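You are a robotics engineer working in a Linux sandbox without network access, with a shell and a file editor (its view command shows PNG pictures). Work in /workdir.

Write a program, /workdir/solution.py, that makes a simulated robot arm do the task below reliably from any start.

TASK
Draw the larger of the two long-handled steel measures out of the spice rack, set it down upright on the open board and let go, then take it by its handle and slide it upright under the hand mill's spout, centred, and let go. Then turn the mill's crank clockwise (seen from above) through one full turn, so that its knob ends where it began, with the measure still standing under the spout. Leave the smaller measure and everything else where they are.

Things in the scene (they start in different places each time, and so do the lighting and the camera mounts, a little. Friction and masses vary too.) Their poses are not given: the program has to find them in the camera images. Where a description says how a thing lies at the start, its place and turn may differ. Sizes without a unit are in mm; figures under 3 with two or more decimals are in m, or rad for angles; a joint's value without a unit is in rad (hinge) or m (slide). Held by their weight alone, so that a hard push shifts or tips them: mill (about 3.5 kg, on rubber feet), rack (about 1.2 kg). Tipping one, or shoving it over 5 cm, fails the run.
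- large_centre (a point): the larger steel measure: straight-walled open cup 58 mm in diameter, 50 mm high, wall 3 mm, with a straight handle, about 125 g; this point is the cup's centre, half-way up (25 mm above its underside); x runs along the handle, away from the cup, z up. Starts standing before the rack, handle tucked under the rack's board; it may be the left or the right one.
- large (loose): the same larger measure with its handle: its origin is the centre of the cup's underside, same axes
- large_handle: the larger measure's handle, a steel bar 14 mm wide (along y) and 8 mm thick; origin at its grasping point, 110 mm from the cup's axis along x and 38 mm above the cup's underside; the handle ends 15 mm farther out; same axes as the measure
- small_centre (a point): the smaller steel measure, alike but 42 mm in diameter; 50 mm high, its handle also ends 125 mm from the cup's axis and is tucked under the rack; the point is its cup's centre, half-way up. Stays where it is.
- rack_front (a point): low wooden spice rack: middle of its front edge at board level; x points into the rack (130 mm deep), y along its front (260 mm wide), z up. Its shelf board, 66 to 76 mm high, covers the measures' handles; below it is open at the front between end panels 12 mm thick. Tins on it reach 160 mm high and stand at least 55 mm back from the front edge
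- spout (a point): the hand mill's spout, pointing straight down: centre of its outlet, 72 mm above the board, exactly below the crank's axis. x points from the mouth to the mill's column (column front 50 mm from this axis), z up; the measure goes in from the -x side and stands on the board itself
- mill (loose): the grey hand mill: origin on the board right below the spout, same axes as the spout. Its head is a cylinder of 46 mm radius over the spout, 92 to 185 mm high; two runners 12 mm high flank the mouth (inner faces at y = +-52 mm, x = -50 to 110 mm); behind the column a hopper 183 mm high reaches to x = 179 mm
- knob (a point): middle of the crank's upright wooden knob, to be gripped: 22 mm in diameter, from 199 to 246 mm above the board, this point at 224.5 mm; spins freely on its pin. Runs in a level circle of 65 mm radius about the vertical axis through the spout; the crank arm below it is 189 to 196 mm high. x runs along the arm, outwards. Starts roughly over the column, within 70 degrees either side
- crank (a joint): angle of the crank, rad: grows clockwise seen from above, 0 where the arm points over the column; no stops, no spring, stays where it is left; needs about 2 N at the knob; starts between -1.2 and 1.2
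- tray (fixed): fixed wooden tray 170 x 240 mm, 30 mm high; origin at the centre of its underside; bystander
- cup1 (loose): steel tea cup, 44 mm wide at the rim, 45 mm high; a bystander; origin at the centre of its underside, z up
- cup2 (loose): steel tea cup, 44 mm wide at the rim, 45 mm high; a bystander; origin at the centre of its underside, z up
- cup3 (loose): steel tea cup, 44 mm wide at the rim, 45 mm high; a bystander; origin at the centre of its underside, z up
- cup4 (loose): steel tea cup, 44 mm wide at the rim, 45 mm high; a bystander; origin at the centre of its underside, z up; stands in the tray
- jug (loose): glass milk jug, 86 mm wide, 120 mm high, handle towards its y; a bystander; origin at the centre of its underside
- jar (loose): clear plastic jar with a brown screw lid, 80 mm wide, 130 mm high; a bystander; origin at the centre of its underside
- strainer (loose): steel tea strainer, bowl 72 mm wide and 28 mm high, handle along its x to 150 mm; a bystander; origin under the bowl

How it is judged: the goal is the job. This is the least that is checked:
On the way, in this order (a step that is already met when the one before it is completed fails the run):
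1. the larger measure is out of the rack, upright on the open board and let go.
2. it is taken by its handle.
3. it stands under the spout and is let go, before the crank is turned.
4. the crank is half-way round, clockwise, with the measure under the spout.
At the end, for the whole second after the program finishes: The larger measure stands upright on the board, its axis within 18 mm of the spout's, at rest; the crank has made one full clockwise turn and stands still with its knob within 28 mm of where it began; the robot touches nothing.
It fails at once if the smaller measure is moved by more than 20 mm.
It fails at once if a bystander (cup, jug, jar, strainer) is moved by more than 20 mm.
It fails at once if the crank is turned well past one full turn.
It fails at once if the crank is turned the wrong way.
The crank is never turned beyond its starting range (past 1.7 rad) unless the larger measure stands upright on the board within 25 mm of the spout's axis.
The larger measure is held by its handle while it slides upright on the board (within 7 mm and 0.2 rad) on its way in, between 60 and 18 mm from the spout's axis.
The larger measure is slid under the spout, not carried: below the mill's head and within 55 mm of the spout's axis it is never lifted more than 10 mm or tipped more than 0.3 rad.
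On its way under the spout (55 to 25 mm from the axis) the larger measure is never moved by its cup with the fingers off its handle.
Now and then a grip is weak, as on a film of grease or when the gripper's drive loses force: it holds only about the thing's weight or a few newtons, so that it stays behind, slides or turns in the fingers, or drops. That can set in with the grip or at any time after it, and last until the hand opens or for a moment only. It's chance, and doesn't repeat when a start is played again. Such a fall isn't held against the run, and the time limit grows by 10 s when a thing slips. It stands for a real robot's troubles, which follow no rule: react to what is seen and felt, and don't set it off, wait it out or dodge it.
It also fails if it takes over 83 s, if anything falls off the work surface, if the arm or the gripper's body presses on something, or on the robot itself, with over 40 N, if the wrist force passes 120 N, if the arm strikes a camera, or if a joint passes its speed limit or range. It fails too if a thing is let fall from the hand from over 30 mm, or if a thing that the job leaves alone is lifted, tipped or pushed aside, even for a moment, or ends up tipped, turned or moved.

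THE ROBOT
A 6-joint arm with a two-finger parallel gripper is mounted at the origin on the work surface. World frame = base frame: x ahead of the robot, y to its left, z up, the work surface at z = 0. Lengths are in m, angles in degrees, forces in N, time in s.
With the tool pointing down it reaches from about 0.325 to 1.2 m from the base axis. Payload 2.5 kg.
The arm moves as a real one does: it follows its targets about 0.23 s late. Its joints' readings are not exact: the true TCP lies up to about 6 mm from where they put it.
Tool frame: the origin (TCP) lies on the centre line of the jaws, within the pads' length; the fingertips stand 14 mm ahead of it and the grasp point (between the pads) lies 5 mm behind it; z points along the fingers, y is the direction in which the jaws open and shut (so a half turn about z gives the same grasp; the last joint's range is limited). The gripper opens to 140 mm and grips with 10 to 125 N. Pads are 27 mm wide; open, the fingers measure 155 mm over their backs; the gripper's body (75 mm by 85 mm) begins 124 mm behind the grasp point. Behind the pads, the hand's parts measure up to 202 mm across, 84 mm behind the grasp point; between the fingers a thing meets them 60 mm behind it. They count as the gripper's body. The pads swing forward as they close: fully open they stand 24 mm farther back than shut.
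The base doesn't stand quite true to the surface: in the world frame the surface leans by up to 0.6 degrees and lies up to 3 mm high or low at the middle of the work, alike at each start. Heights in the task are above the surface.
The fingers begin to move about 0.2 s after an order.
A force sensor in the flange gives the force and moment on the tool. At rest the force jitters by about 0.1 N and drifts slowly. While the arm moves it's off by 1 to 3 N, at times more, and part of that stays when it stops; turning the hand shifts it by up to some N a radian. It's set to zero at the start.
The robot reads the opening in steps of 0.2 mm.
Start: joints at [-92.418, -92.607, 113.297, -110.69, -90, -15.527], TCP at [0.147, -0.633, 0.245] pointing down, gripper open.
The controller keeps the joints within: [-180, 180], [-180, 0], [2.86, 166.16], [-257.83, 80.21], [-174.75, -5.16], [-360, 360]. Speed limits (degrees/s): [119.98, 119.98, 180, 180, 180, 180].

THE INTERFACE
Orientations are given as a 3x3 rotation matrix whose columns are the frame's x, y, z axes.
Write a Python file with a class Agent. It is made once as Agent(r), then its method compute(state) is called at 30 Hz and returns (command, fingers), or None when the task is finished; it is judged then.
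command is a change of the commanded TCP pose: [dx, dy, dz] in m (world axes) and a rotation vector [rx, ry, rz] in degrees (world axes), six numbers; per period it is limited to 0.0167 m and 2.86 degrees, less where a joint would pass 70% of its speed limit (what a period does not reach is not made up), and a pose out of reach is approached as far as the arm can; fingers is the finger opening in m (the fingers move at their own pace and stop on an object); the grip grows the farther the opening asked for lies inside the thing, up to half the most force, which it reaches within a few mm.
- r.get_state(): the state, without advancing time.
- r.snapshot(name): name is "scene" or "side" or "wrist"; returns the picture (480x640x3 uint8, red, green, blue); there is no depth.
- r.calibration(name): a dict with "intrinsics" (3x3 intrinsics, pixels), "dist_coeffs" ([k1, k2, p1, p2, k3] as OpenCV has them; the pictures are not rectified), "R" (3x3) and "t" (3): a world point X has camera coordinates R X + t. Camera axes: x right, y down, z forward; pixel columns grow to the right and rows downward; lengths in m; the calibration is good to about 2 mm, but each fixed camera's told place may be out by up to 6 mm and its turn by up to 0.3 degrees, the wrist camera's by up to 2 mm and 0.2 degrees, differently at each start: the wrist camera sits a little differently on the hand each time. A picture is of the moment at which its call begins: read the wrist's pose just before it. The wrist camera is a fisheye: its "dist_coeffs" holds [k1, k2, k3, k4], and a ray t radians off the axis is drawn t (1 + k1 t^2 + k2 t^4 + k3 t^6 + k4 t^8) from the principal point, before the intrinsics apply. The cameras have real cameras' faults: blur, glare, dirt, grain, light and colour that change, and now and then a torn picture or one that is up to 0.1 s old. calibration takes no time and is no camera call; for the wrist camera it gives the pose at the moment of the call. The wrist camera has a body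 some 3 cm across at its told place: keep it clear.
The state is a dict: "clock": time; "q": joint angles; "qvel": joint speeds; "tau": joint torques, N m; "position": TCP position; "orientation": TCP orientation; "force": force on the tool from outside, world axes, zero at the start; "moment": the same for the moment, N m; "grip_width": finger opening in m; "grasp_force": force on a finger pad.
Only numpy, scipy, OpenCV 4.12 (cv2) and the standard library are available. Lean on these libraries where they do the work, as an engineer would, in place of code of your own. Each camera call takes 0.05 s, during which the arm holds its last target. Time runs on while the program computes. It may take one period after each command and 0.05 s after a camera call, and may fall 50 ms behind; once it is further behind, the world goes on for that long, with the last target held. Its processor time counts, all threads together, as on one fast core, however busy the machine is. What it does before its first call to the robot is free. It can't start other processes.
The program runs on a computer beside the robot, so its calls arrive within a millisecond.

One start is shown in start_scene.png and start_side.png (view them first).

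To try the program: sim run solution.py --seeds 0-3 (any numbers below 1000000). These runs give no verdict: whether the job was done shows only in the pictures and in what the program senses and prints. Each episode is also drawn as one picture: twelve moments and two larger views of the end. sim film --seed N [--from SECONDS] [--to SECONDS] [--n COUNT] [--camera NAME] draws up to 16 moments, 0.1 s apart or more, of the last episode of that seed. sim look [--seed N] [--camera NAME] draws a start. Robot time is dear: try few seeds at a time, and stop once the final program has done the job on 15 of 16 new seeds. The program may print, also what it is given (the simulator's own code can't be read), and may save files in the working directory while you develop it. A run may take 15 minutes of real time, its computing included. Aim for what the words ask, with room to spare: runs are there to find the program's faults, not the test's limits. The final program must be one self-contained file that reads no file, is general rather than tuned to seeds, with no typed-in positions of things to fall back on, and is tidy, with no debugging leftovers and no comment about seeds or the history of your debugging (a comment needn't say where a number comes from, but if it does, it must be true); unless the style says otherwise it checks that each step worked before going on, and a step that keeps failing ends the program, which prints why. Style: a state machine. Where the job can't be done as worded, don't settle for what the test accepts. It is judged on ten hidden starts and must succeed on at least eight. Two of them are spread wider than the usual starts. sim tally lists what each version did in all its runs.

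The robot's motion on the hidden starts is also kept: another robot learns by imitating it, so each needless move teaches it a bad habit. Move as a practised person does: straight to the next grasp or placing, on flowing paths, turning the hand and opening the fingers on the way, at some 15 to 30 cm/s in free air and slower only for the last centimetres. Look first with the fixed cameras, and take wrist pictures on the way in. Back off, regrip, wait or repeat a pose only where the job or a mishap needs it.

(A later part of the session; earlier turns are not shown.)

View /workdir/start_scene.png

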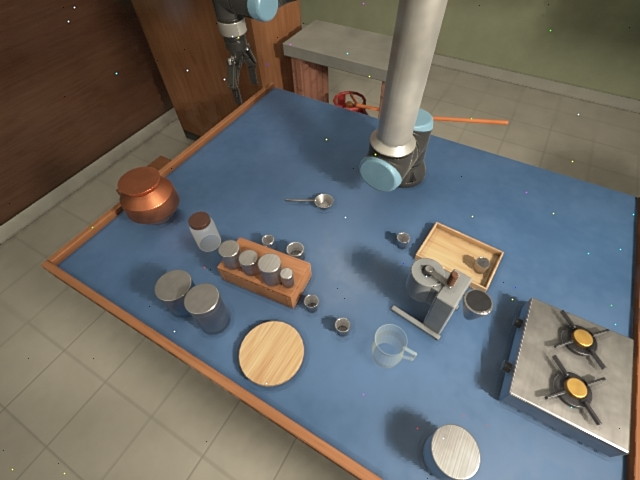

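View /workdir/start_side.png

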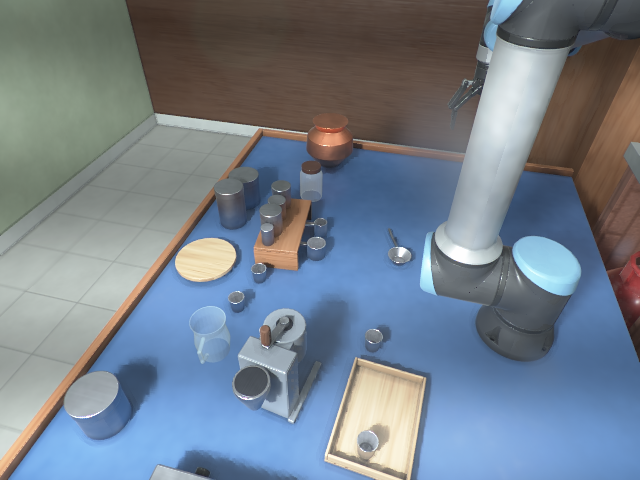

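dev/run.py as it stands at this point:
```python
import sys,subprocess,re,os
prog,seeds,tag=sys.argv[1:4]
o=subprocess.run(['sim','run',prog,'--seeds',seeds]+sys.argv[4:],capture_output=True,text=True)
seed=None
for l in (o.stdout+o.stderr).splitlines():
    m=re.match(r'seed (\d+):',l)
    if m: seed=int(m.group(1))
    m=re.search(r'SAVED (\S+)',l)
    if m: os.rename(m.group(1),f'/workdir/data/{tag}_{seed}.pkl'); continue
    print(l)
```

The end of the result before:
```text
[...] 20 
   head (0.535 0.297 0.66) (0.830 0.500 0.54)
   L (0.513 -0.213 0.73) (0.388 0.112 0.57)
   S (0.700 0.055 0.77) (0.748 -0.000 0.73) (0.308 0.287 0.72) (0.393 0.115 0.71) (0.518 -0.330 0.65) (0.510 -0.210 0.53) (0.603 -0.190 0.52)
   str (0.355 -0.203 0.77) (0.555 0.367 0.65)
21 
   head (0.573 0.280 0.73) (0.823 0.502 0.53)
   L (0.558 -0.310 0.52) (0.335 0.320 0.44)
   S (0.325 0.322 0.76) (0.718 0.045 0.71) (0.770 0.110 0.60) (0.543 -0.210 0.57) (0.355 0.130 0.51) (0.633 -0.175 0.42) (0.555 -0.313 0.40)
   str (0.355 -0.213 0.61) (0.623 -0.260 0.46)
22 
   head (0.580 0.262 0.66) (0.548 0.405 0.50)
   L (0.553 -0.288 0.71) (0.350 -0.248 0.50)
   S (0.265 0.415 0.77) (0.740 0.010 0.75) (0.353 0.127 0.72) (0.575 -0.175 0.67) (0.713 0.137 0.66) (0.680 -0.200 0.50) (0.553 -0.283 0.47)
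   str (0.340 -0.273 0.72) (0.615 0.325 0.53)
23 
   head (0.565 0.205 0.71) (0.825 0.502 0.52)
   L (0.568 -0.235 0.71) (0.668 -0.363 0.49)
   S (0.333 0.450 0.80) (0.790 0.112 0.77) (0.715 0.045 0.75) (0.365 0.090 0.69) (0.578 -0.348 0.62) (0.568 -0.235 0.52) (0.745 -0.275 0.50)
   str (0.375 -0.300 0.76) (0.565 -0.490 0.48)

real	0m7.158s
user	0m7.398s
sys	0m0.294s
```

```bash
cd /workdir; cat > dev/probe1.py <<'E'
import numpy as np, pickle, os, time, cv2
from scipy.spatial.transform import Rotation as Rot
RES=0.0025
xs=np.arange(0.2,0.95,RES); ys=np.arange(-0.65,0.65,RES)
def proj(c,X):
    Y=X@c['R'].T+c['t']; K=c['intrinsics']
    return Y[...,:2]/Y[...,2:]*K[0,0]+K[:2,2]
def field(img,c,z):
    X=np.stack(np.broadcast_arrays(xs[:,None],ys[None,:],z),-1)
    u=proj(c,X).astype(np.float32)
    o=cv2.remap(img,u[...,0],u[...,1],cv2.INTER_LINEAR,borderMode=cv2.BORDER_REPLICATE)
    gx=cv2.Sobel(o,cv2.CV_32F,0,1,scale=1/8); gy=cv2.Sobel(o,cv2.CV_32F,1,0,scale=1/8)
    a=(gx*gx-gy*gy).sum(-1); b=(2*gx*gy).sum(-1); m=(gx*gx+gy*gy).sum(-1)
    a,b,m=[cv2.GaussianBlur(v,(0,0),0.7) for v in (a,b,m)]
    m=m+0.04**2
    return a/m,b/m
def ring(f,r):
    n=int(r/RES)+4; g=np.arange(-n,n+1)*RES
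    X,Y=np.meshgrid(g,g,indexing='ij'); w=np.exp(-0.5*((np.hypot(X,Y)-r)/0.002)**2); w/=w.sum(); ph=2*np.arctan2(Y,X)
    return cv2.filter2D(f[0],-1,w*np.cos(ph))+cv2.filter2D(f[1],-1,w*np.sin(ph))
def Rz(y):
    c,s=np.cos(y),np.sin(y); return np.array([[c,s,0],[s,-c,0],[0,0,-1.]])
class Agent:
    def __init__(s,r):
        s.r=r; s.g=s.run(); s.log=[]; s.pics=[]
    def compute(s,st):
        s.st=st
        o=next(s.g,None)
        if o is None:
            f='/workdir/data/tmp_%d_%d.pkl'%(time.time()*1000,os.getpid())
            pickle.dump(dict(log=s.log,pics=s.pics),open(f,'wb')); print('SAVED',f); return None
        s.log.append((st,s.p.copy(),s.w,s.r.get_state()['clock'])); return o
    def snap(s,n):
        st=s.r.get_state(); c=s.r.calibration(n); im=s.r.snapshot(n); s.pics.append((n,st,c,im)); return im,c
    def go(s,p,T,w,every=0):
        p=np.array(p,float); p0=s.p.copy(); N=int(T*30); s.w=w
        for k in range(1,N+1):
            u=k/N; q=p0+(p-p0)*(3*u*u-2*u**3); d=q-s.p; s.p=q
            if every and k%every==0: s.snap('wrist')
            yield [*d[:3],0,0,np.degrees(d[3])],w
    def stay(s,T=0.6):
        yield from s.go(s.p,T,s.w); s.snap('wrist')
    def run(s):
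        st=s.st; s.p=np.r_[st['position'],np.arctan2(st['orientation'][1,0],st['orientation'][0,0])]; s.w=0.14
        V=[s.snap(n) for n in ['scene','side']]
        def find(r,z):
            S=sum(cv2.dilate(ring(field(np.log(im.astype(np.float32)+20),c,z),r),np.ones((3,3))) for im,c in V)
            i,j=np.unravel_index(cv2.GaussianBlur(S,(0,0),1).argmax(),S.shape); return np.array([xs[i],ys[j]])
        L=find(.028,.05); H=find(.046,.185); print(L,H,s.r.get_state()['clock'])
        pi=np.pi
        yield from s.go([*L,0.19,-pi],2.8,0.09,12); yield from s.stay()
        yield from s.go([*L,0.09,-pi],1,0.09,8); yield from s.stay()
        yield from s.go([*L,0.2,-pi],0.8,0.09)
        yield from s.go([H[0],H[1]-0.15,0.2,-1.5*pi],2.2,0.09,12); yield from s.stay()
        yield from s.go([H[0],H[1]-0.15,0.09,-1.5*pi],1,0.04,8); yield from s.stay()
        yield from s.go([H[0],H[1]-0.15,0.3,-1.5*pi],1.2,0.06,8)
        yield from s.go([H[0],H[1]+0.05,0.3,-1.5*pi],1.2,0.06,8); yield from s.stay()
        s.snap('scene'); s.snap('side')
        yield from s.go(s.p,1,0.0); s.snap('wrist')
E
python3 dev/run.py dev/probe1.py 5-6 p1;python3 dev/run.py dev/probe1.py 2 p1
cat > dev/v.py <<'E'
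import numpy as np,cv2,pickle,sys
d=pickle.load(open(sys.argv[1],'rb'))
P=[p for p in d['pics'] if p[0]=='wrist']
idx=[int(a) for a in sys.argv[2:]]
print(len(P),[(i,round(p[1]['clock'],1),round(np.abs(p[1]['qvel']).max())) for i,p in enumerate(P)])
ims=[P[i][3] for i in idx]
cv2.imwrite('pics/t.png',np.vstack([np.hstack(ims[i:i+3]) for i in range(0,len(ims),3)])[...,::-1])
E
python3 dev/v.py data/p1_2.pkl 4 6 7 11 15 17 21 24 30
```

View /workdir/pics/t.png

```text
seed 5: ran (17.39 s, 0.09 s of it while the program computed)
  peaks (forces smoothed over 0.04 s; joint_speed as a share of its limit): {'wrist_N': 1.17, 'joint_speed': 0.48}
  printed:
    [ 0.5525 -0.1475] [0.5925 0.2675] 0.1917
seed 6: ran (17.39 s, 0.09 s of it while the program computed)
  peaks (forces smoothed over 0.04 s; joint_speed as a share of its limit): {'wrist_N': 1.08, 'joint_speed': 0.46}
  printed:
    [ 0.53 -0.2 ] [0.5525 0.2475] 0.1917
seed 5 drawn, picture: /workdir/pics/film_30_5.png
seed 6 drawn, picture: /workdir/pics/film_30_6.png
2 run
seed 2: ran (17.4 s, 0.1 s of it while the program computed)
  peaks (forces smoothed over 0.04 s; joint_speed as a share of its limit): {'wrist_N': 1.02, 'joint_speed': 0.46}
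  printed:
    [ 0.55   -0.3375] [0.5725 0.2525] 0.2
seed 2 drawn, picture: /workdir/pics/film_31_2.png
1 run
32 [(0, 0.6, 16), (1, 1.0, 46), (2, 1.5, 67), (3, 1.9, 77), (4, 2.4, 72), (5, 2.8, 54), (6, 3.3, 24), (7, 4.0, 0), (8, 4.2, 4), (9, 4.5, 12), (10, 4.9, 15), (11, 5.8, 0), (12, 7.0, 21), (13, 7.4, 60), (14, 7.9, 82), (15, 8.3, 82), (16, 8.8, 56), (17, 9.7, 0), (18, 9.9, 4), (19, 10.2, 14), (20, 10.6, 17), (21, 11.4, 0), (22, 11.7, 6), (23, 12.1, 21), (24, 12.4, 27), (25, 12.7, 22), (26, 13.1, 4), (27, 13.4, 16), (28, 13.8, 21), (29, 14.1, 17), (30, 14.9, 0), (31, 16.1, 0)]
```

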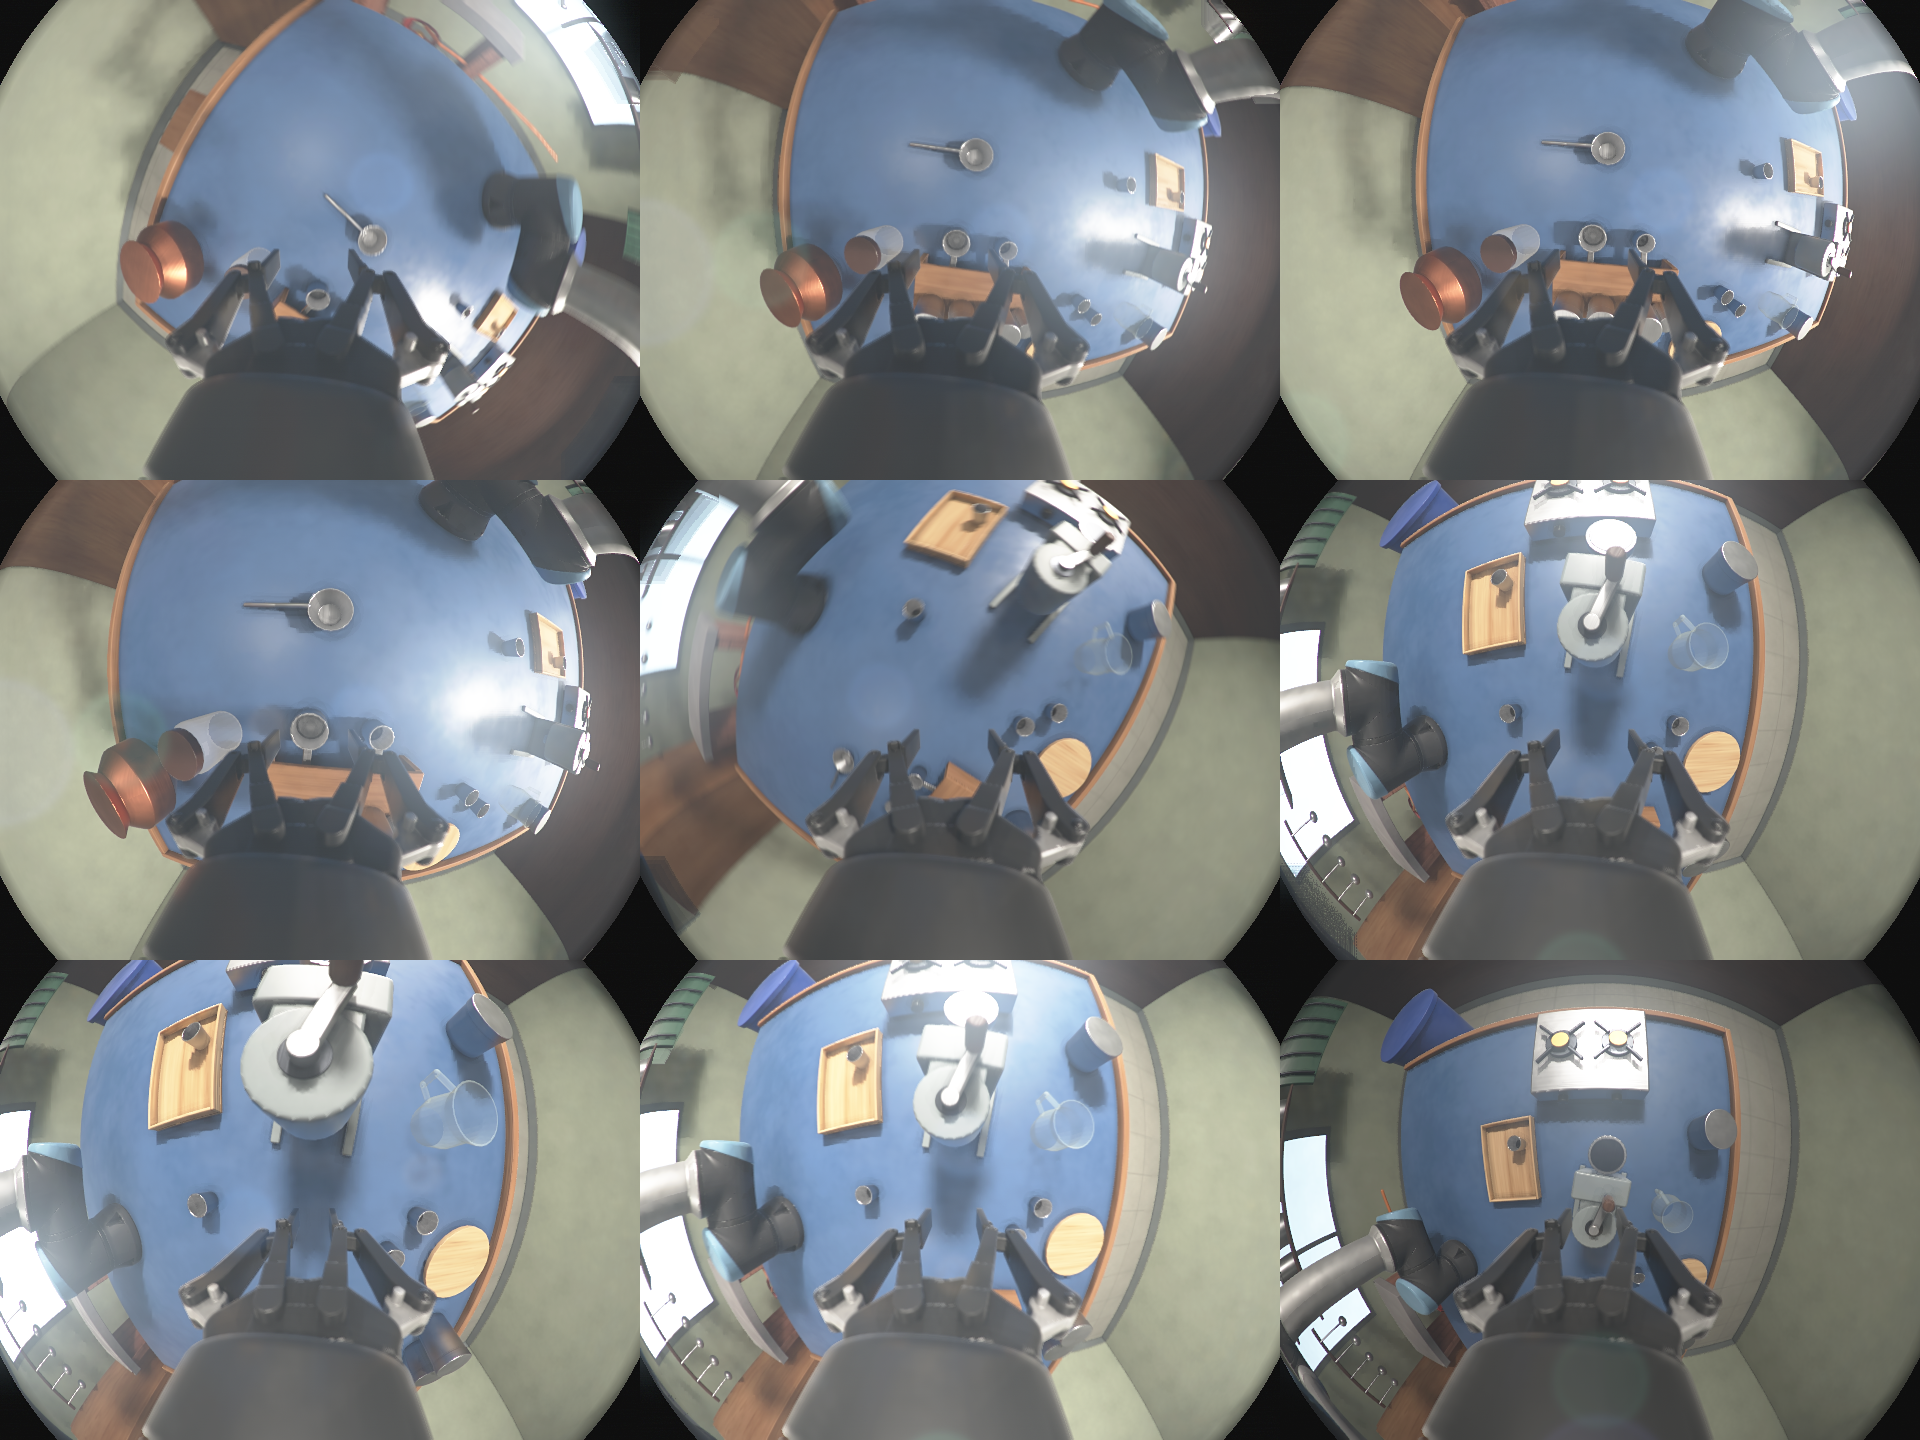

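```bash
cd /workdir; cat > dev/dyn.py <<'E'
import numpy as np,pickle,cv2
from scipy.optimize import least_squares
from scipy.signal import lsim
d=pickle.load(open('data/p1_2.pkl','rb')); L=d['log']
t=np.array([l[0]['clock'] for l in L]); tc=np.array([l[3] for l in L]); P=np.array([l[0]['position'] for l in L]); C=np.array([l[1][:3] for l in L])
print(np.round(np.diff(t)[:30],3))
tt=np.arange(0,t[-1],0.002); U=C[np.clip(np.searchsorted(tc,tt,'right')-1,0,None)]
from scipy.signal import lfilter
def sim(p):
    y=U-U[0]
    for tau in p[1:]:
        a=np.exp(-0.002/abs(tau)); y=lfilter([1-a],[1,-a],y,axis=0)
    return np.stack([np.interp(t-p[0],tt,y[:,k]) for k in range(3)],1)+U[0]
for x0 in ([0.1,0.1],[0.1,0.08,0.03]):
    r=least_squares(lambda p:(sim(p)-P).ravel(),x0); print(r.x,np.abs(r.fun).max(),r.fun.std())
F=np.array([l[0]['force'] for l in L])
for i in range(0,len(L),10): print('%.2f'%t[i],np.round(F[i],2),np.round((P[i]-C[i])*1000,1),round(L[i][0]['grip_width'],4),L[i][2])
E
python3 dev/dyn.py
cat > dev/g.py <<'E'
import numpy as np,cv2,pickle,sys
def proj(c,X):
    Y=X@c['R'].T+c['t']; K=c['intrinsics']; k=c['dist_coeffs']
    if len(k)==4:
        r=np.hypot(Y[...,0],Y[...,1])+1e-9; t=np.arctan2(r,Y[...,2]); s=t*(1+k[0]*t*t+k[1]*t**4)/r
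        return Y[...,:2]*s[...,None]*K[0,0]+K[:2,2]
    return Y[...,:2]/Y[...,2:]*K[0,0]+K[:2,2]
def patch(im,c,o,yaw,z,xr=(-0.07,0.2),yr=(-0.09,0.09),res=0.0005):
    a=np.arange(xr[1],xr[0],-res)[:,None]; b=np.arange(yr[1],yr[0],-res)[None]
    X=np.stack(np.broadcast_arrays(o[0]+a*np.cos(yaw)-b*np.sin(yaw),o[1]+a*np.sin(yaw)+b*np.cos(yaw),z),-1)
    u=proj(c,X).astype(np.float32); p=cv2.remap(im,u[...,0],u[...,1],cv2.INTER_CUBIC)
    for v in np.arange(-0.2,0.21,0.02):
        i=int(round((xr[1]-v)/res)); j=int(round((yr[1]-v)/res))
        if 0<=i<p.shape[0]: p[i,::5]=(255,0,0); cv2.putText(p,'%d'%round(v*1000),(0,i),0,0.35,(255,255,0))
        if 0<=j<p.shape[1]: p[::5,j]=(255,0,0); cv2.putText(p,'%d'%round(v*1000),(j,10),0,0.35,(255,255,0))
    return p
if __name__=='__main__':
    d=pickle.load(open('data/p1_2.pkl','rb')); P=[p for p in d['pics'] if p[0]=='wrist']; F=[p for p in d['pics'] if p[0]!='wrist']
    V=[P[17],P[21],P[30],F[0],F[1]]
    cv2.imwrite('pics/t.png',np.vstack([np.hstack([patch(p[3],p[2],(0.572,0.254),np.radians(82),z) for p in V]) for z in (0.185,0.17,0.012)])[...,::-1])
E
python3 dev/g.py
```

View /workdir/pics/t.png

```text
[0.233 0.033 0.033 0.033 0.033 0.033 0.033 0.033 0.033 0.033 0.033 0.083
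 0.033 0.033 0.033 0.033 0.033 0.033 0.033 0.033 0.033 0.033 0.033 0.083
 0.033 0.033 0.033 0.033 0.033 0.033]
[0.10088225 0.14143601] 0.001277564601367187 0.0003176858385137046
[0.05570536 0.12040583 0.06726708] 0.0012249804350115134 0.00027738435870086733
0.00 [0. 0. 0.] [-0.2 -0.1  0. ] 0.1399 0.09
0.53 [-0.17 -0.85  0.15] [-15.2 -11.2   2.1] 0.1093 0.09
0.92 [-0.64 -2.04  0.06] [-33.  -24.5   4.6] 0.09 0.09
1.30 [-1.03 -2.79 -0.36] [-44.2 -33.1   6.2] 0.09 0.09
1.68 [-1.69 -2.11 -0.83] [-48.3 -36.4   6.8] 0.09 0.09
2.07 [-1.26 -2.37 -1.05] [-45.7 -34.7   6.4] 0.09 0.09
2.45 [-2.39 -1.04 -0.36] [-38.4 -29.4   5.4] 0.09 0.09
2.78 [-3.58 -0.67 -1.86] [-35.5 -26.9   5. ] 0.09 0.09
3.17 [-3.31 -0.97  0.1 ] [-17.2 -12.9   2.4] 0.09 0.09
3.55 [-3.72 -1.26  0.33] [-1.5 -1.1  0.2] 0.09 0.09
3.88 [-4.4  -1.1   0.55] [-0.1 -0.1  0. ] 0.09 0.09
4.32 [-3.77 -0.81  0.38] [ 0.1 -0.1 16.3] 0.09 0.09
4.70 [-3.86 -1.68  1.07] [ 0.1 -0.1 30.6] 0.09 0.09
5.08 [-3.58 -1.11 -1.12] [ 0.1 -0.1 18.1] 0.09 0.09
5.42 [-4.77 -0.52  0.36] [-0.   0.   1.8] 0.09 0.09
5.75 [-4.17 -1.42  0.44] [-0.  -0.  -0.4] 0.09 0.09
6.13 [-4.15 -1.35 -1.16] [ -0.1   0.1 -37.5] 0.09 0.09
6.47 [-3.46 -0.08  0.45] [  0.4  -0.5 -41.2] 0.09 0.09
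6.80 [-2.91 -1.19  0.02] [ -0.4 -13.2  -5.6] 0.09 0.09
7.18 [-4.24 -1.94  0.49] [ -2.  -42.3  -0.2] 0.09 0.09
7.57 [-4.18 -0.53  0.78] [ -2.3 -58.3   0.1] 0.09 0.09
7.95 [-6.1   1.24 -0.26] [ -1.9 -61.1   0.1] 0.09 0.09
8.28 [-5.95  1.09 -0.01] [ -2.3 -68.5   0. ] 0.09 0.09
8.67 [-3.98  2.74 -0.2 ] [ -1.7 -47.9   0.1] 0.09 0.09
9.05 [-4.24  2.26  0.43] [ -0.5 -14.1   0. ] 0.09 0.09
9.38 [-4.91  2.55  0.43] [-0.1 -1.2  0. ] 0.09 0.09
9.77 [-4.24  2.55  0.35] [ 0.  -0.1  3.1] 0.09 0.04
10.15 [-4.71  2.51  0.45] [ 0.2 -0.  29.8] 0.04 0.04
10.53 [-4.23  3.05 -0.2 ] [ 0.4 -0.1 35.2] 0.04 0.04
10.92 [-4.37  2.39  0.32] [ 0.  -0.   9.2] 0.04 0.04
11.25 [-4.75  3.02  0.04] [-0.  -0.   0.7] 0.04 0.04
11.63 [-4.65  2.76 -0.27] [ -0.1  -0.  -10.7] 0.04 0.06
12.02 [-4.63  2.77 -1.42] [ -0.   -0.  -50.5] 0.0599 0.06
12.45 [-3.98  2.66  1.29] [  1.   -0.2 -50. ] 0.0599 0.06
12.83 [-4.18  3.57  1.26] [  0.8  -0.1 -25.7] 0.0599 0.06
13.22 [-4.33  2.31 -0.34] [  0.2 -23.6  -1.7] 0.0599 0.06
13.60 [-4.98  1.21 -0.21] [  0.5 -50.5   0. ] 0.0599 0.06
13.98 [-4.04  2.84  0.04] [  0.6 -47.6   0.1] 0.0599 0.06
14.37 [-3.69  2.76 -0.17] [  0.2 -11.5   0. ] 0.0599 0.06
14.70 [-4.03  2.58  0.08] [-0.  -0.9  0. ] 0.0599 0.06
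15.18 [-4.32  2.76 -0.25] [-0. -0.  0.] 0.0599 0.0
15.52 [-4.56  2.44  0.18] [ 0. -0. -0.] 0.0004 0.0
15.85 [-4.66  2.57  0.07] [-0. -0. -0.] 0.0 0.0
```

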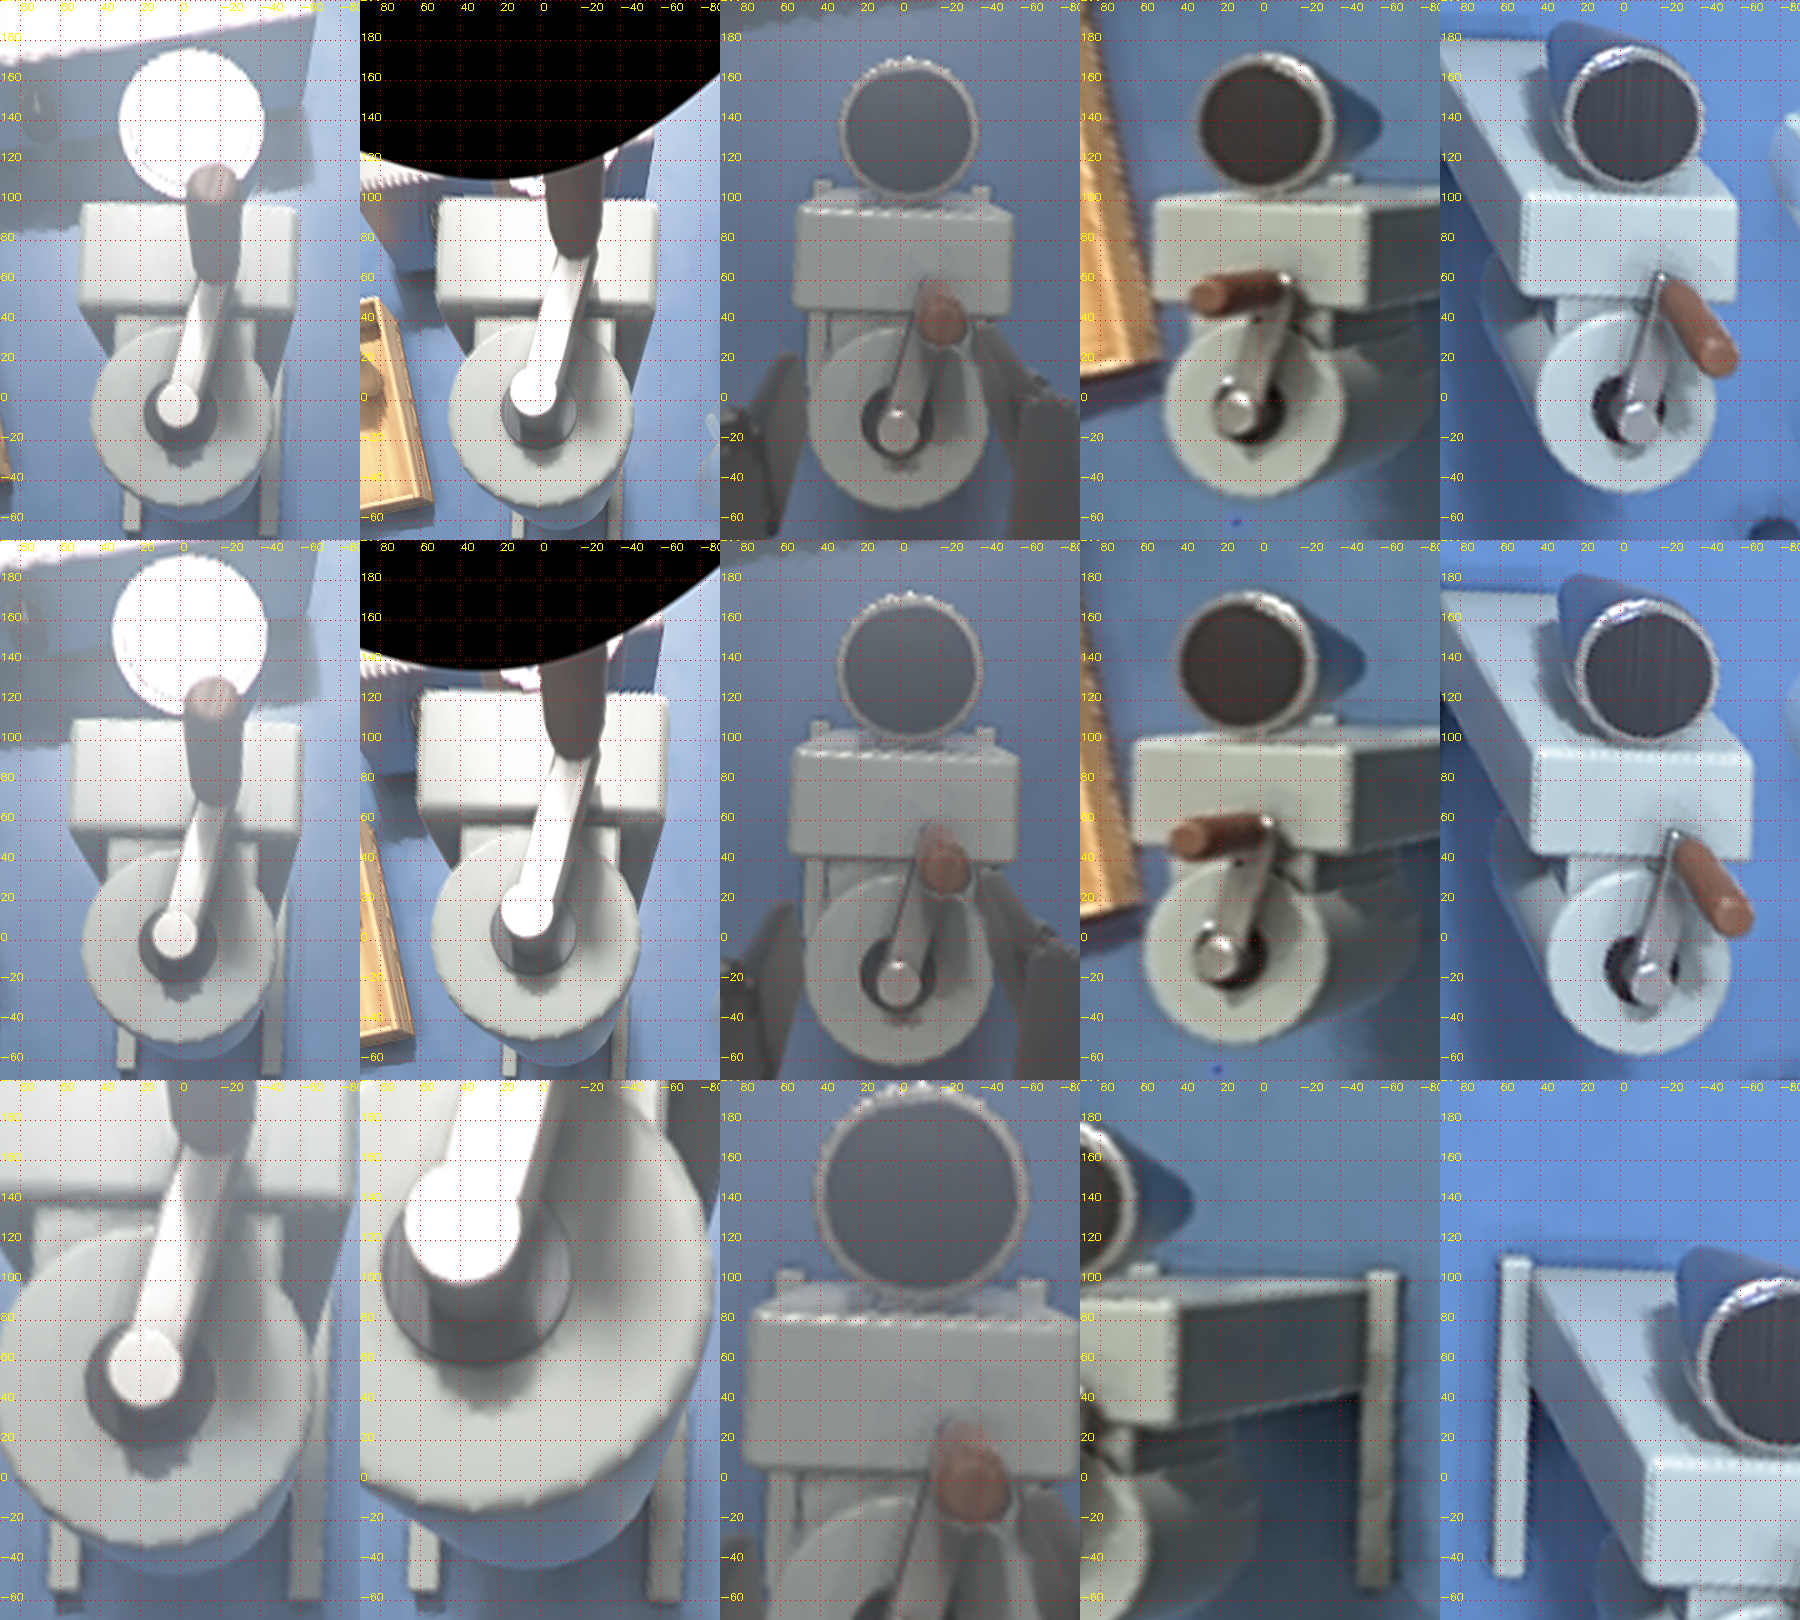

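```bash
cd /workdir; cat > dev/core.py <<'E'
import itertools
import cv2
import numpy as np

def rot(yaw):
    c, s = np.cos(yaw), np.sin(yaw)
    return np.array([[c, -s, 0], [s, c, 0], [0, 0, 1.0]])

def circle(r, z, x=0.0, y=0.0, n=32, start=0.0, span=2*np.pi):
    a = start + (np.arange(n) + 0.5) * span / n
    c, s = np.cos(a), np.sin(a)
    return np.c_[x + r*c, y + r*s, np.full(n, z), -s, c, np.zeros(n)]

def line(p, q, n=10):
    p, q = np.array(p, float), np.array(q, float)
    u = (np.arange(n)[:, None] + 0.5) / n
    return np.c_[p + u*(q - p), np.tile((q - p) / np.linalg.norm(q - p), (n, 1))]

def place(edges, pose):
    R = rot(pose[3])
    return edges[:, :3] @ R.T + pose[:3], edges[:, 3:] @ R.T

def edge_field(image):
    gx = cv2.Sobel(image, cv2.CV_32F, 1, 0, scale=1/8)
    gy = cv2.Sobel(image, cv2.CV_32F, 0, 1, scale=1/8)
    ones=np.ones((1,3),np.float32)
    xx, yy, xy = (cv2.transform(v, ones) for v in (gx*gx, gy*gy, gx*gy))
    size = np.sqrt(xx + yy) + 1e-3
    norm = size * (cv2.GaussianBlur(size, (0, 0), 2.5) + 1.5*np.median(size[::8, ::8]) + 1.0)
    return cv2.GaussianBlur(cv2.merge([(xx - yy)/norm, 2*xy/norm]), (0, 0), 0.6)

class View:
    def __init__(self, image, cal, state=None):
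        self.image, self.cal, self.state = image, cal, state
        self.eye = -cal['R'].T @ cal['t']
        self.field = edge_field(image.astype(np.float32))
    def project(self, X):
        K, k = self.cal['intrinsics'], self.cal['dist_coeffs']
        Y = X @ self.cal['R'].T + self.cal['t']
        if len(k) == 4:
            r = np.hypot(Y[..., 0], Y[..., 1]) + 1e-9
            t = np.arctan2(r, Y[..., 2])
            scale = t * np.polyval([*k[::-1], 1], t*t) / r
        else:
            scale = 1 / Y[..., 2]
        return Y[..., :2] * scale[..., None] * K[[0, 1], [0, 1]] + K[:2, 2]
    def visible(self, X):
        u = self.project(X)
        ok = (u > 3).all(1) & (u < (636, 476)).all(1)
        if self.state is not None:
            R, p, half = self.state['orientation'], self.state['position'], self.state['grip_width']/2
            eye, P = (self.eye - p) @ R, (X - p) @ R
            for face in (0.016, 0.0, -0.016):
                s = (face - eye[0]) / (P[:, 0] - eye[0] + 1e-9)
                y, z = np.abs(eye[1] + s*(P[:, 1] - eye[1])), eye[2] + s*(P[:, 2] - eye[2])
                inner = np.interp(z, [-0.13, -0.06], [0.004, half - 0.002])
                outer = np.interp(z, [-0.09, -0.05, -0.04], [0.105, half + 0.04, half + 0.012])
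                ok &= ~((s > 0) & (s < 1) & (z < 0.016) & (y < outer) & ((y > inner) | (z < -0.105)))
        return ok
    def scores(self, edges, pose, moves):
        X, T = place(edges, pose)
        ok = self.visible(X)
        if ok.sum() < 8: return np.zeros(len(moves))
        X, T = X[ok], T[ok]
        u = self.project(X)
        swirl = np.cross([0, 0, 1], X - pose[:3])
        h = 1e-4
        J = (self.project(X + h*np.stack([*np.broadcast_to(np.eye(3)[:, None], (3, *X.shape)), swirl, T])) - u) / h
        a = 2*np.arctan2(J[4, :, 1], J[4, :, 0])
        uv = (u.ravel() + moves @ J[:4].reshape(4, -1)).reshape(len(moves), -1, 2).astype(np.float32)
        seen = cv2.remap(self.field, uv, None, cv2.INTER_LINEAR)
        return -seen.reshape(len(moves), -1) @ np.c_[np.cos(a), np.sin(a)].ravel().astype(np.float32) / len(X)

def lattice(step, n):
    return np.array(list(itertools.product(*[np.arange(-n, n + 1)*s if s else [0.0] for s in step])))

def fit(views, edges, pose, reach, n=4):
    pose, step = np.array(pose, float), np.array(reach, float)/n
    moves = lattice(step, n)
    for _ in range(8):
        total = sum(v.scores(edges, pose, moves) for v in views) / len(views)
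        pose += moves[total.argmax()]
        step *= 0.65
        moves = lattice(step, 1)
    return pose, total.max()

def draw(v, edges, pose, size=400, half=None):
    X,T=place(edges,pose); u=v.project(X); ok=v.visible(X)
    c=(u.min(0)+u.max(0))/2; half=half or (u.max(0)-u.min(0)).max()*0.6+5
    k=size/(2*half); M=np.array([[k,0,size/2-k*c[0]],[0,k,size/2-k*c[1]]])
    o=cv2.warpAffine(v.image.astype(np.uint8),M,(size,size),flags=cv2.INTER_CUBIC)
    for p,g in zip(u@M[:,:2].T+M[:,2],ok): cv2.circle(o,tuple(int(round(a)) for a in p),1,(0,255,0) if g else (255,0,0),-1)
    return o
def save(rows,f='pics/t.png'):
    n=max(map(len,rows))
    cv2.imwrite(f,np.vstack([np.hstack(r+[r[0]*0]*(n-len(r))) for r in rows])[...,::-1])
E
cat > dev/dims.py <<'E'
import sys,pickle,time; sys.path.insert(0,'dev')
from core import *
D=dict(zh=.174,rh=.046,zc=.18,x0=.05,x1=.102,w=.053,xh=.142,rp=.036,zp=.183,ro=.066,rb=.018,zb=.175)
def mill(D):
    g=lambda k:D[k]
    E=[circle(g('rh'),g('zh'),n=40,start=.6,span=2*np.pi-1.2),circle(g('rp'),g('zp'),g('xh'),n=30),circle(g('rb'),g('zb'),n=12,start=1.5,span=3.3)]
    for x in (g('x0'),g('x1')): E.append(line((x,-g('w'),g('zc')),(x,g('w'),g('zc')),14))
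    for s in (-1,1):
        E.append(line((g('x0'),s*g('w'),g('zc')),(g('x1'),s*g('w'),g('zc')),8))
        for y in (.052,g('ro')): E.append(line((-.05,s*y,.012),(.0,s*y,.012),6))
        E.append(line((0,s*g('ro'),.012),(.11,s*g('ro'),.012),6))
    return np.vstack(E)
S=[]
for s,p in [(2,(.572,.25,0,1.43)),(5,(.593,.267,0,1.43)),(6,(.553,.247,0,1.57))]:
    d=pickle.load(open(f'data/p1_{s}.pkl','rb')); P=[p for p in d['pics'] if p[0]=='wrist']; F=[p for p in d['pics'] if p[0]!='wrist']
    V=[View(q[3],q[2],q[1]) for q in (P[17],P[21],P[30])]+[View(q[3],q[2]) for q in F[:2]]
    S.append([V,[fit([v],mill(D),p,(.012,.012,0,.15),6)[0] for v in V]])
Z=np.zeros((1,4))
for it in range(8):
    for V,Ps in S:
        pw=fit(V[:3],mill(D),Ps[0],(.003,.003,.004,.02),3)[0]
        for i in range(3): Ps[i]=fit([V[i]],mill(D),pw,(.001,.001,0,0.005),1)[0]
        for i in (3,4): Ps[i]=fit([V[i]],mill(D),Ps[i],(.003,.003,0.003,.02),3)[0]
    for k in D:
        if k in('zp','rh'): continue
        c=D[k]+np.arange(-8,9)*.0005
        sc=[sum(v.scores(mill({**D,k:x}),p,Z)[0] for V,Ps in S for v,p in zip(V,Ps)) for x in c]
        D[k]=round(c[np.argmax(sc)],4)
    print({k:float(v) for k,v in D.items()},max(sc)/15)
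for V,Ps in S:
    for v,p in zip(V,Ps):
        t=time.time(); q,sc=fit([v],mill(D),p,(.004,.004,.004,.02),3); print(np.round(q,4),sc.round(2),round(time.time()-t,3))
save([[draw(v,mill(D),p) for v,p in zip(V,Ps)] for V,Ps in S])
E
python3 dev/dims.py
```

View /workdir/pics/t.png

```text
{'zh': 0.1755, 'rh': 0.046, 'zc': 0.181, 'x0': 0.0525, 'x1': 0.102, 'w': 0.053, 'xh': 0.14, 'rp': 0.032, 'zp': 0.183, 'ro': 0.07, 'rb': 0.019, 'zb': 0.1775} 0.8092096
{'zh': 0.178, 'rh': 0.046, 'zc': 0.1805, 'x0': 0.0525, 'x1': 0.1025, 'w': 0.0535, 'xh': 0.1415, 'rp': 0.031, 'zp': 0.183, 'ro': 0.07, 'rb': 0.019, 'zb': 0.1785} 0.9072376
{'zh': 0.178, 'rh': 0.046, 'zc': 0.1805, 'x0': 0.0525, 'x1': 0.1025, 'w': 0.053, 'xh': 0.1415, 'rp': 0.031, 'zp': 0.183, 'ro': 0.0695, 'rb': 0.019, 'zb': 0.1795} 0.93754417
{'zh': 0.178, 'rh': 0.046, 'zc': 0.1805, 'x0': 0.0525, 'x1': 0.1025, 'w': 0.053, 'xh': 0.1415, 'rp': 0.031, 'zp': 0.183, 'ro': 0.0695, 'rb': 0.019, 'zb': 0.1795} 0.94223267
{'zh': 0.178, 'rh': 0.046, 'zc': 0.1805, 'x0': 0.0525, 'x1': 0.1025, 'w': 0.053, 'xh': 0.1415, 'rp': 0.031, 'zp': 0.183, 'ro': 0.0695, 'rb': 0.019, 'zb': 0.1795} 0.9423947
{'zh': 0.178, 'rh': 0.046, 'zc': 0.1805, 'x0': 0.0525, 'x1': 0.1025, 'w': 0.053, 'xh': 0.1415, 'rp': 0.031, 'zp': 0.183, 'ro': 0.0695, 'rb': 0.019, 'zb': 0.1795} 0.9426549
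{'zh': 0.178, 'rh': 0.046, 'zc': 0.1805, 'x0': 0.0525, 'x1': 0.1025, 'w': 0.053, 'xh': 0.1415, 'rp': 0.031, 'zp': 0.183, 'ro': 0.0695, 'rb': 0.019, 'zb': 0.1795} 0.94240874
{'zh': 0.178, 'rh': 0.046, 'zc': 0.1805, 'x0': 0.0525, 'x1': 0.1025, 'w': 0.053, 'xh': 0.1415, 'rp': 0.031, 'zp': 0.183, 'ro': 0.0695, 'rb': 0.019, 'zb': 0.1795} 0.9426201
[0.5722 0.2479 0.0068 1.4266] 0.89 0.009
[0.5713 0.2476 0.0073 1.3986] 0.92 0.008
[0.5705 0.2474 0.0075 1.3999] 1.12 0.008
[0.567  0.2511 0.0035 1.3911] 1.14 0.009
[0.5757 0.2539 0.0064 1.4189] 1.14 0.008
[0.5965 0.2742 0.0052 1.3846] 1.11 0.008
[0.5963 0.2736 0.0072 1.3897] 0.91 0.007
[0.5952 0.2729 0.0072 1.3869] 1.02 0.008
[0.5923 0.2672 0.0059 1.378 ] 0.85 0.007
[0.5919 0.271  0.0077 1.3978] 0.85 0.007
[0.5557 0.2489 0.0059 1.5847] 0.87 0.009
[0.5558 0.2483 0.0087 1.5906] 0.74 0.007
[0.5529 0.2481 0.0092 1.5806] 0.82 0.008
[5.5150e-01 2.4610e-01 1.2000e-03 1.5788e+00] 0.89 0.008
[0.5501 0.2545 0.0141 1.5937] 0.95 0.009
```

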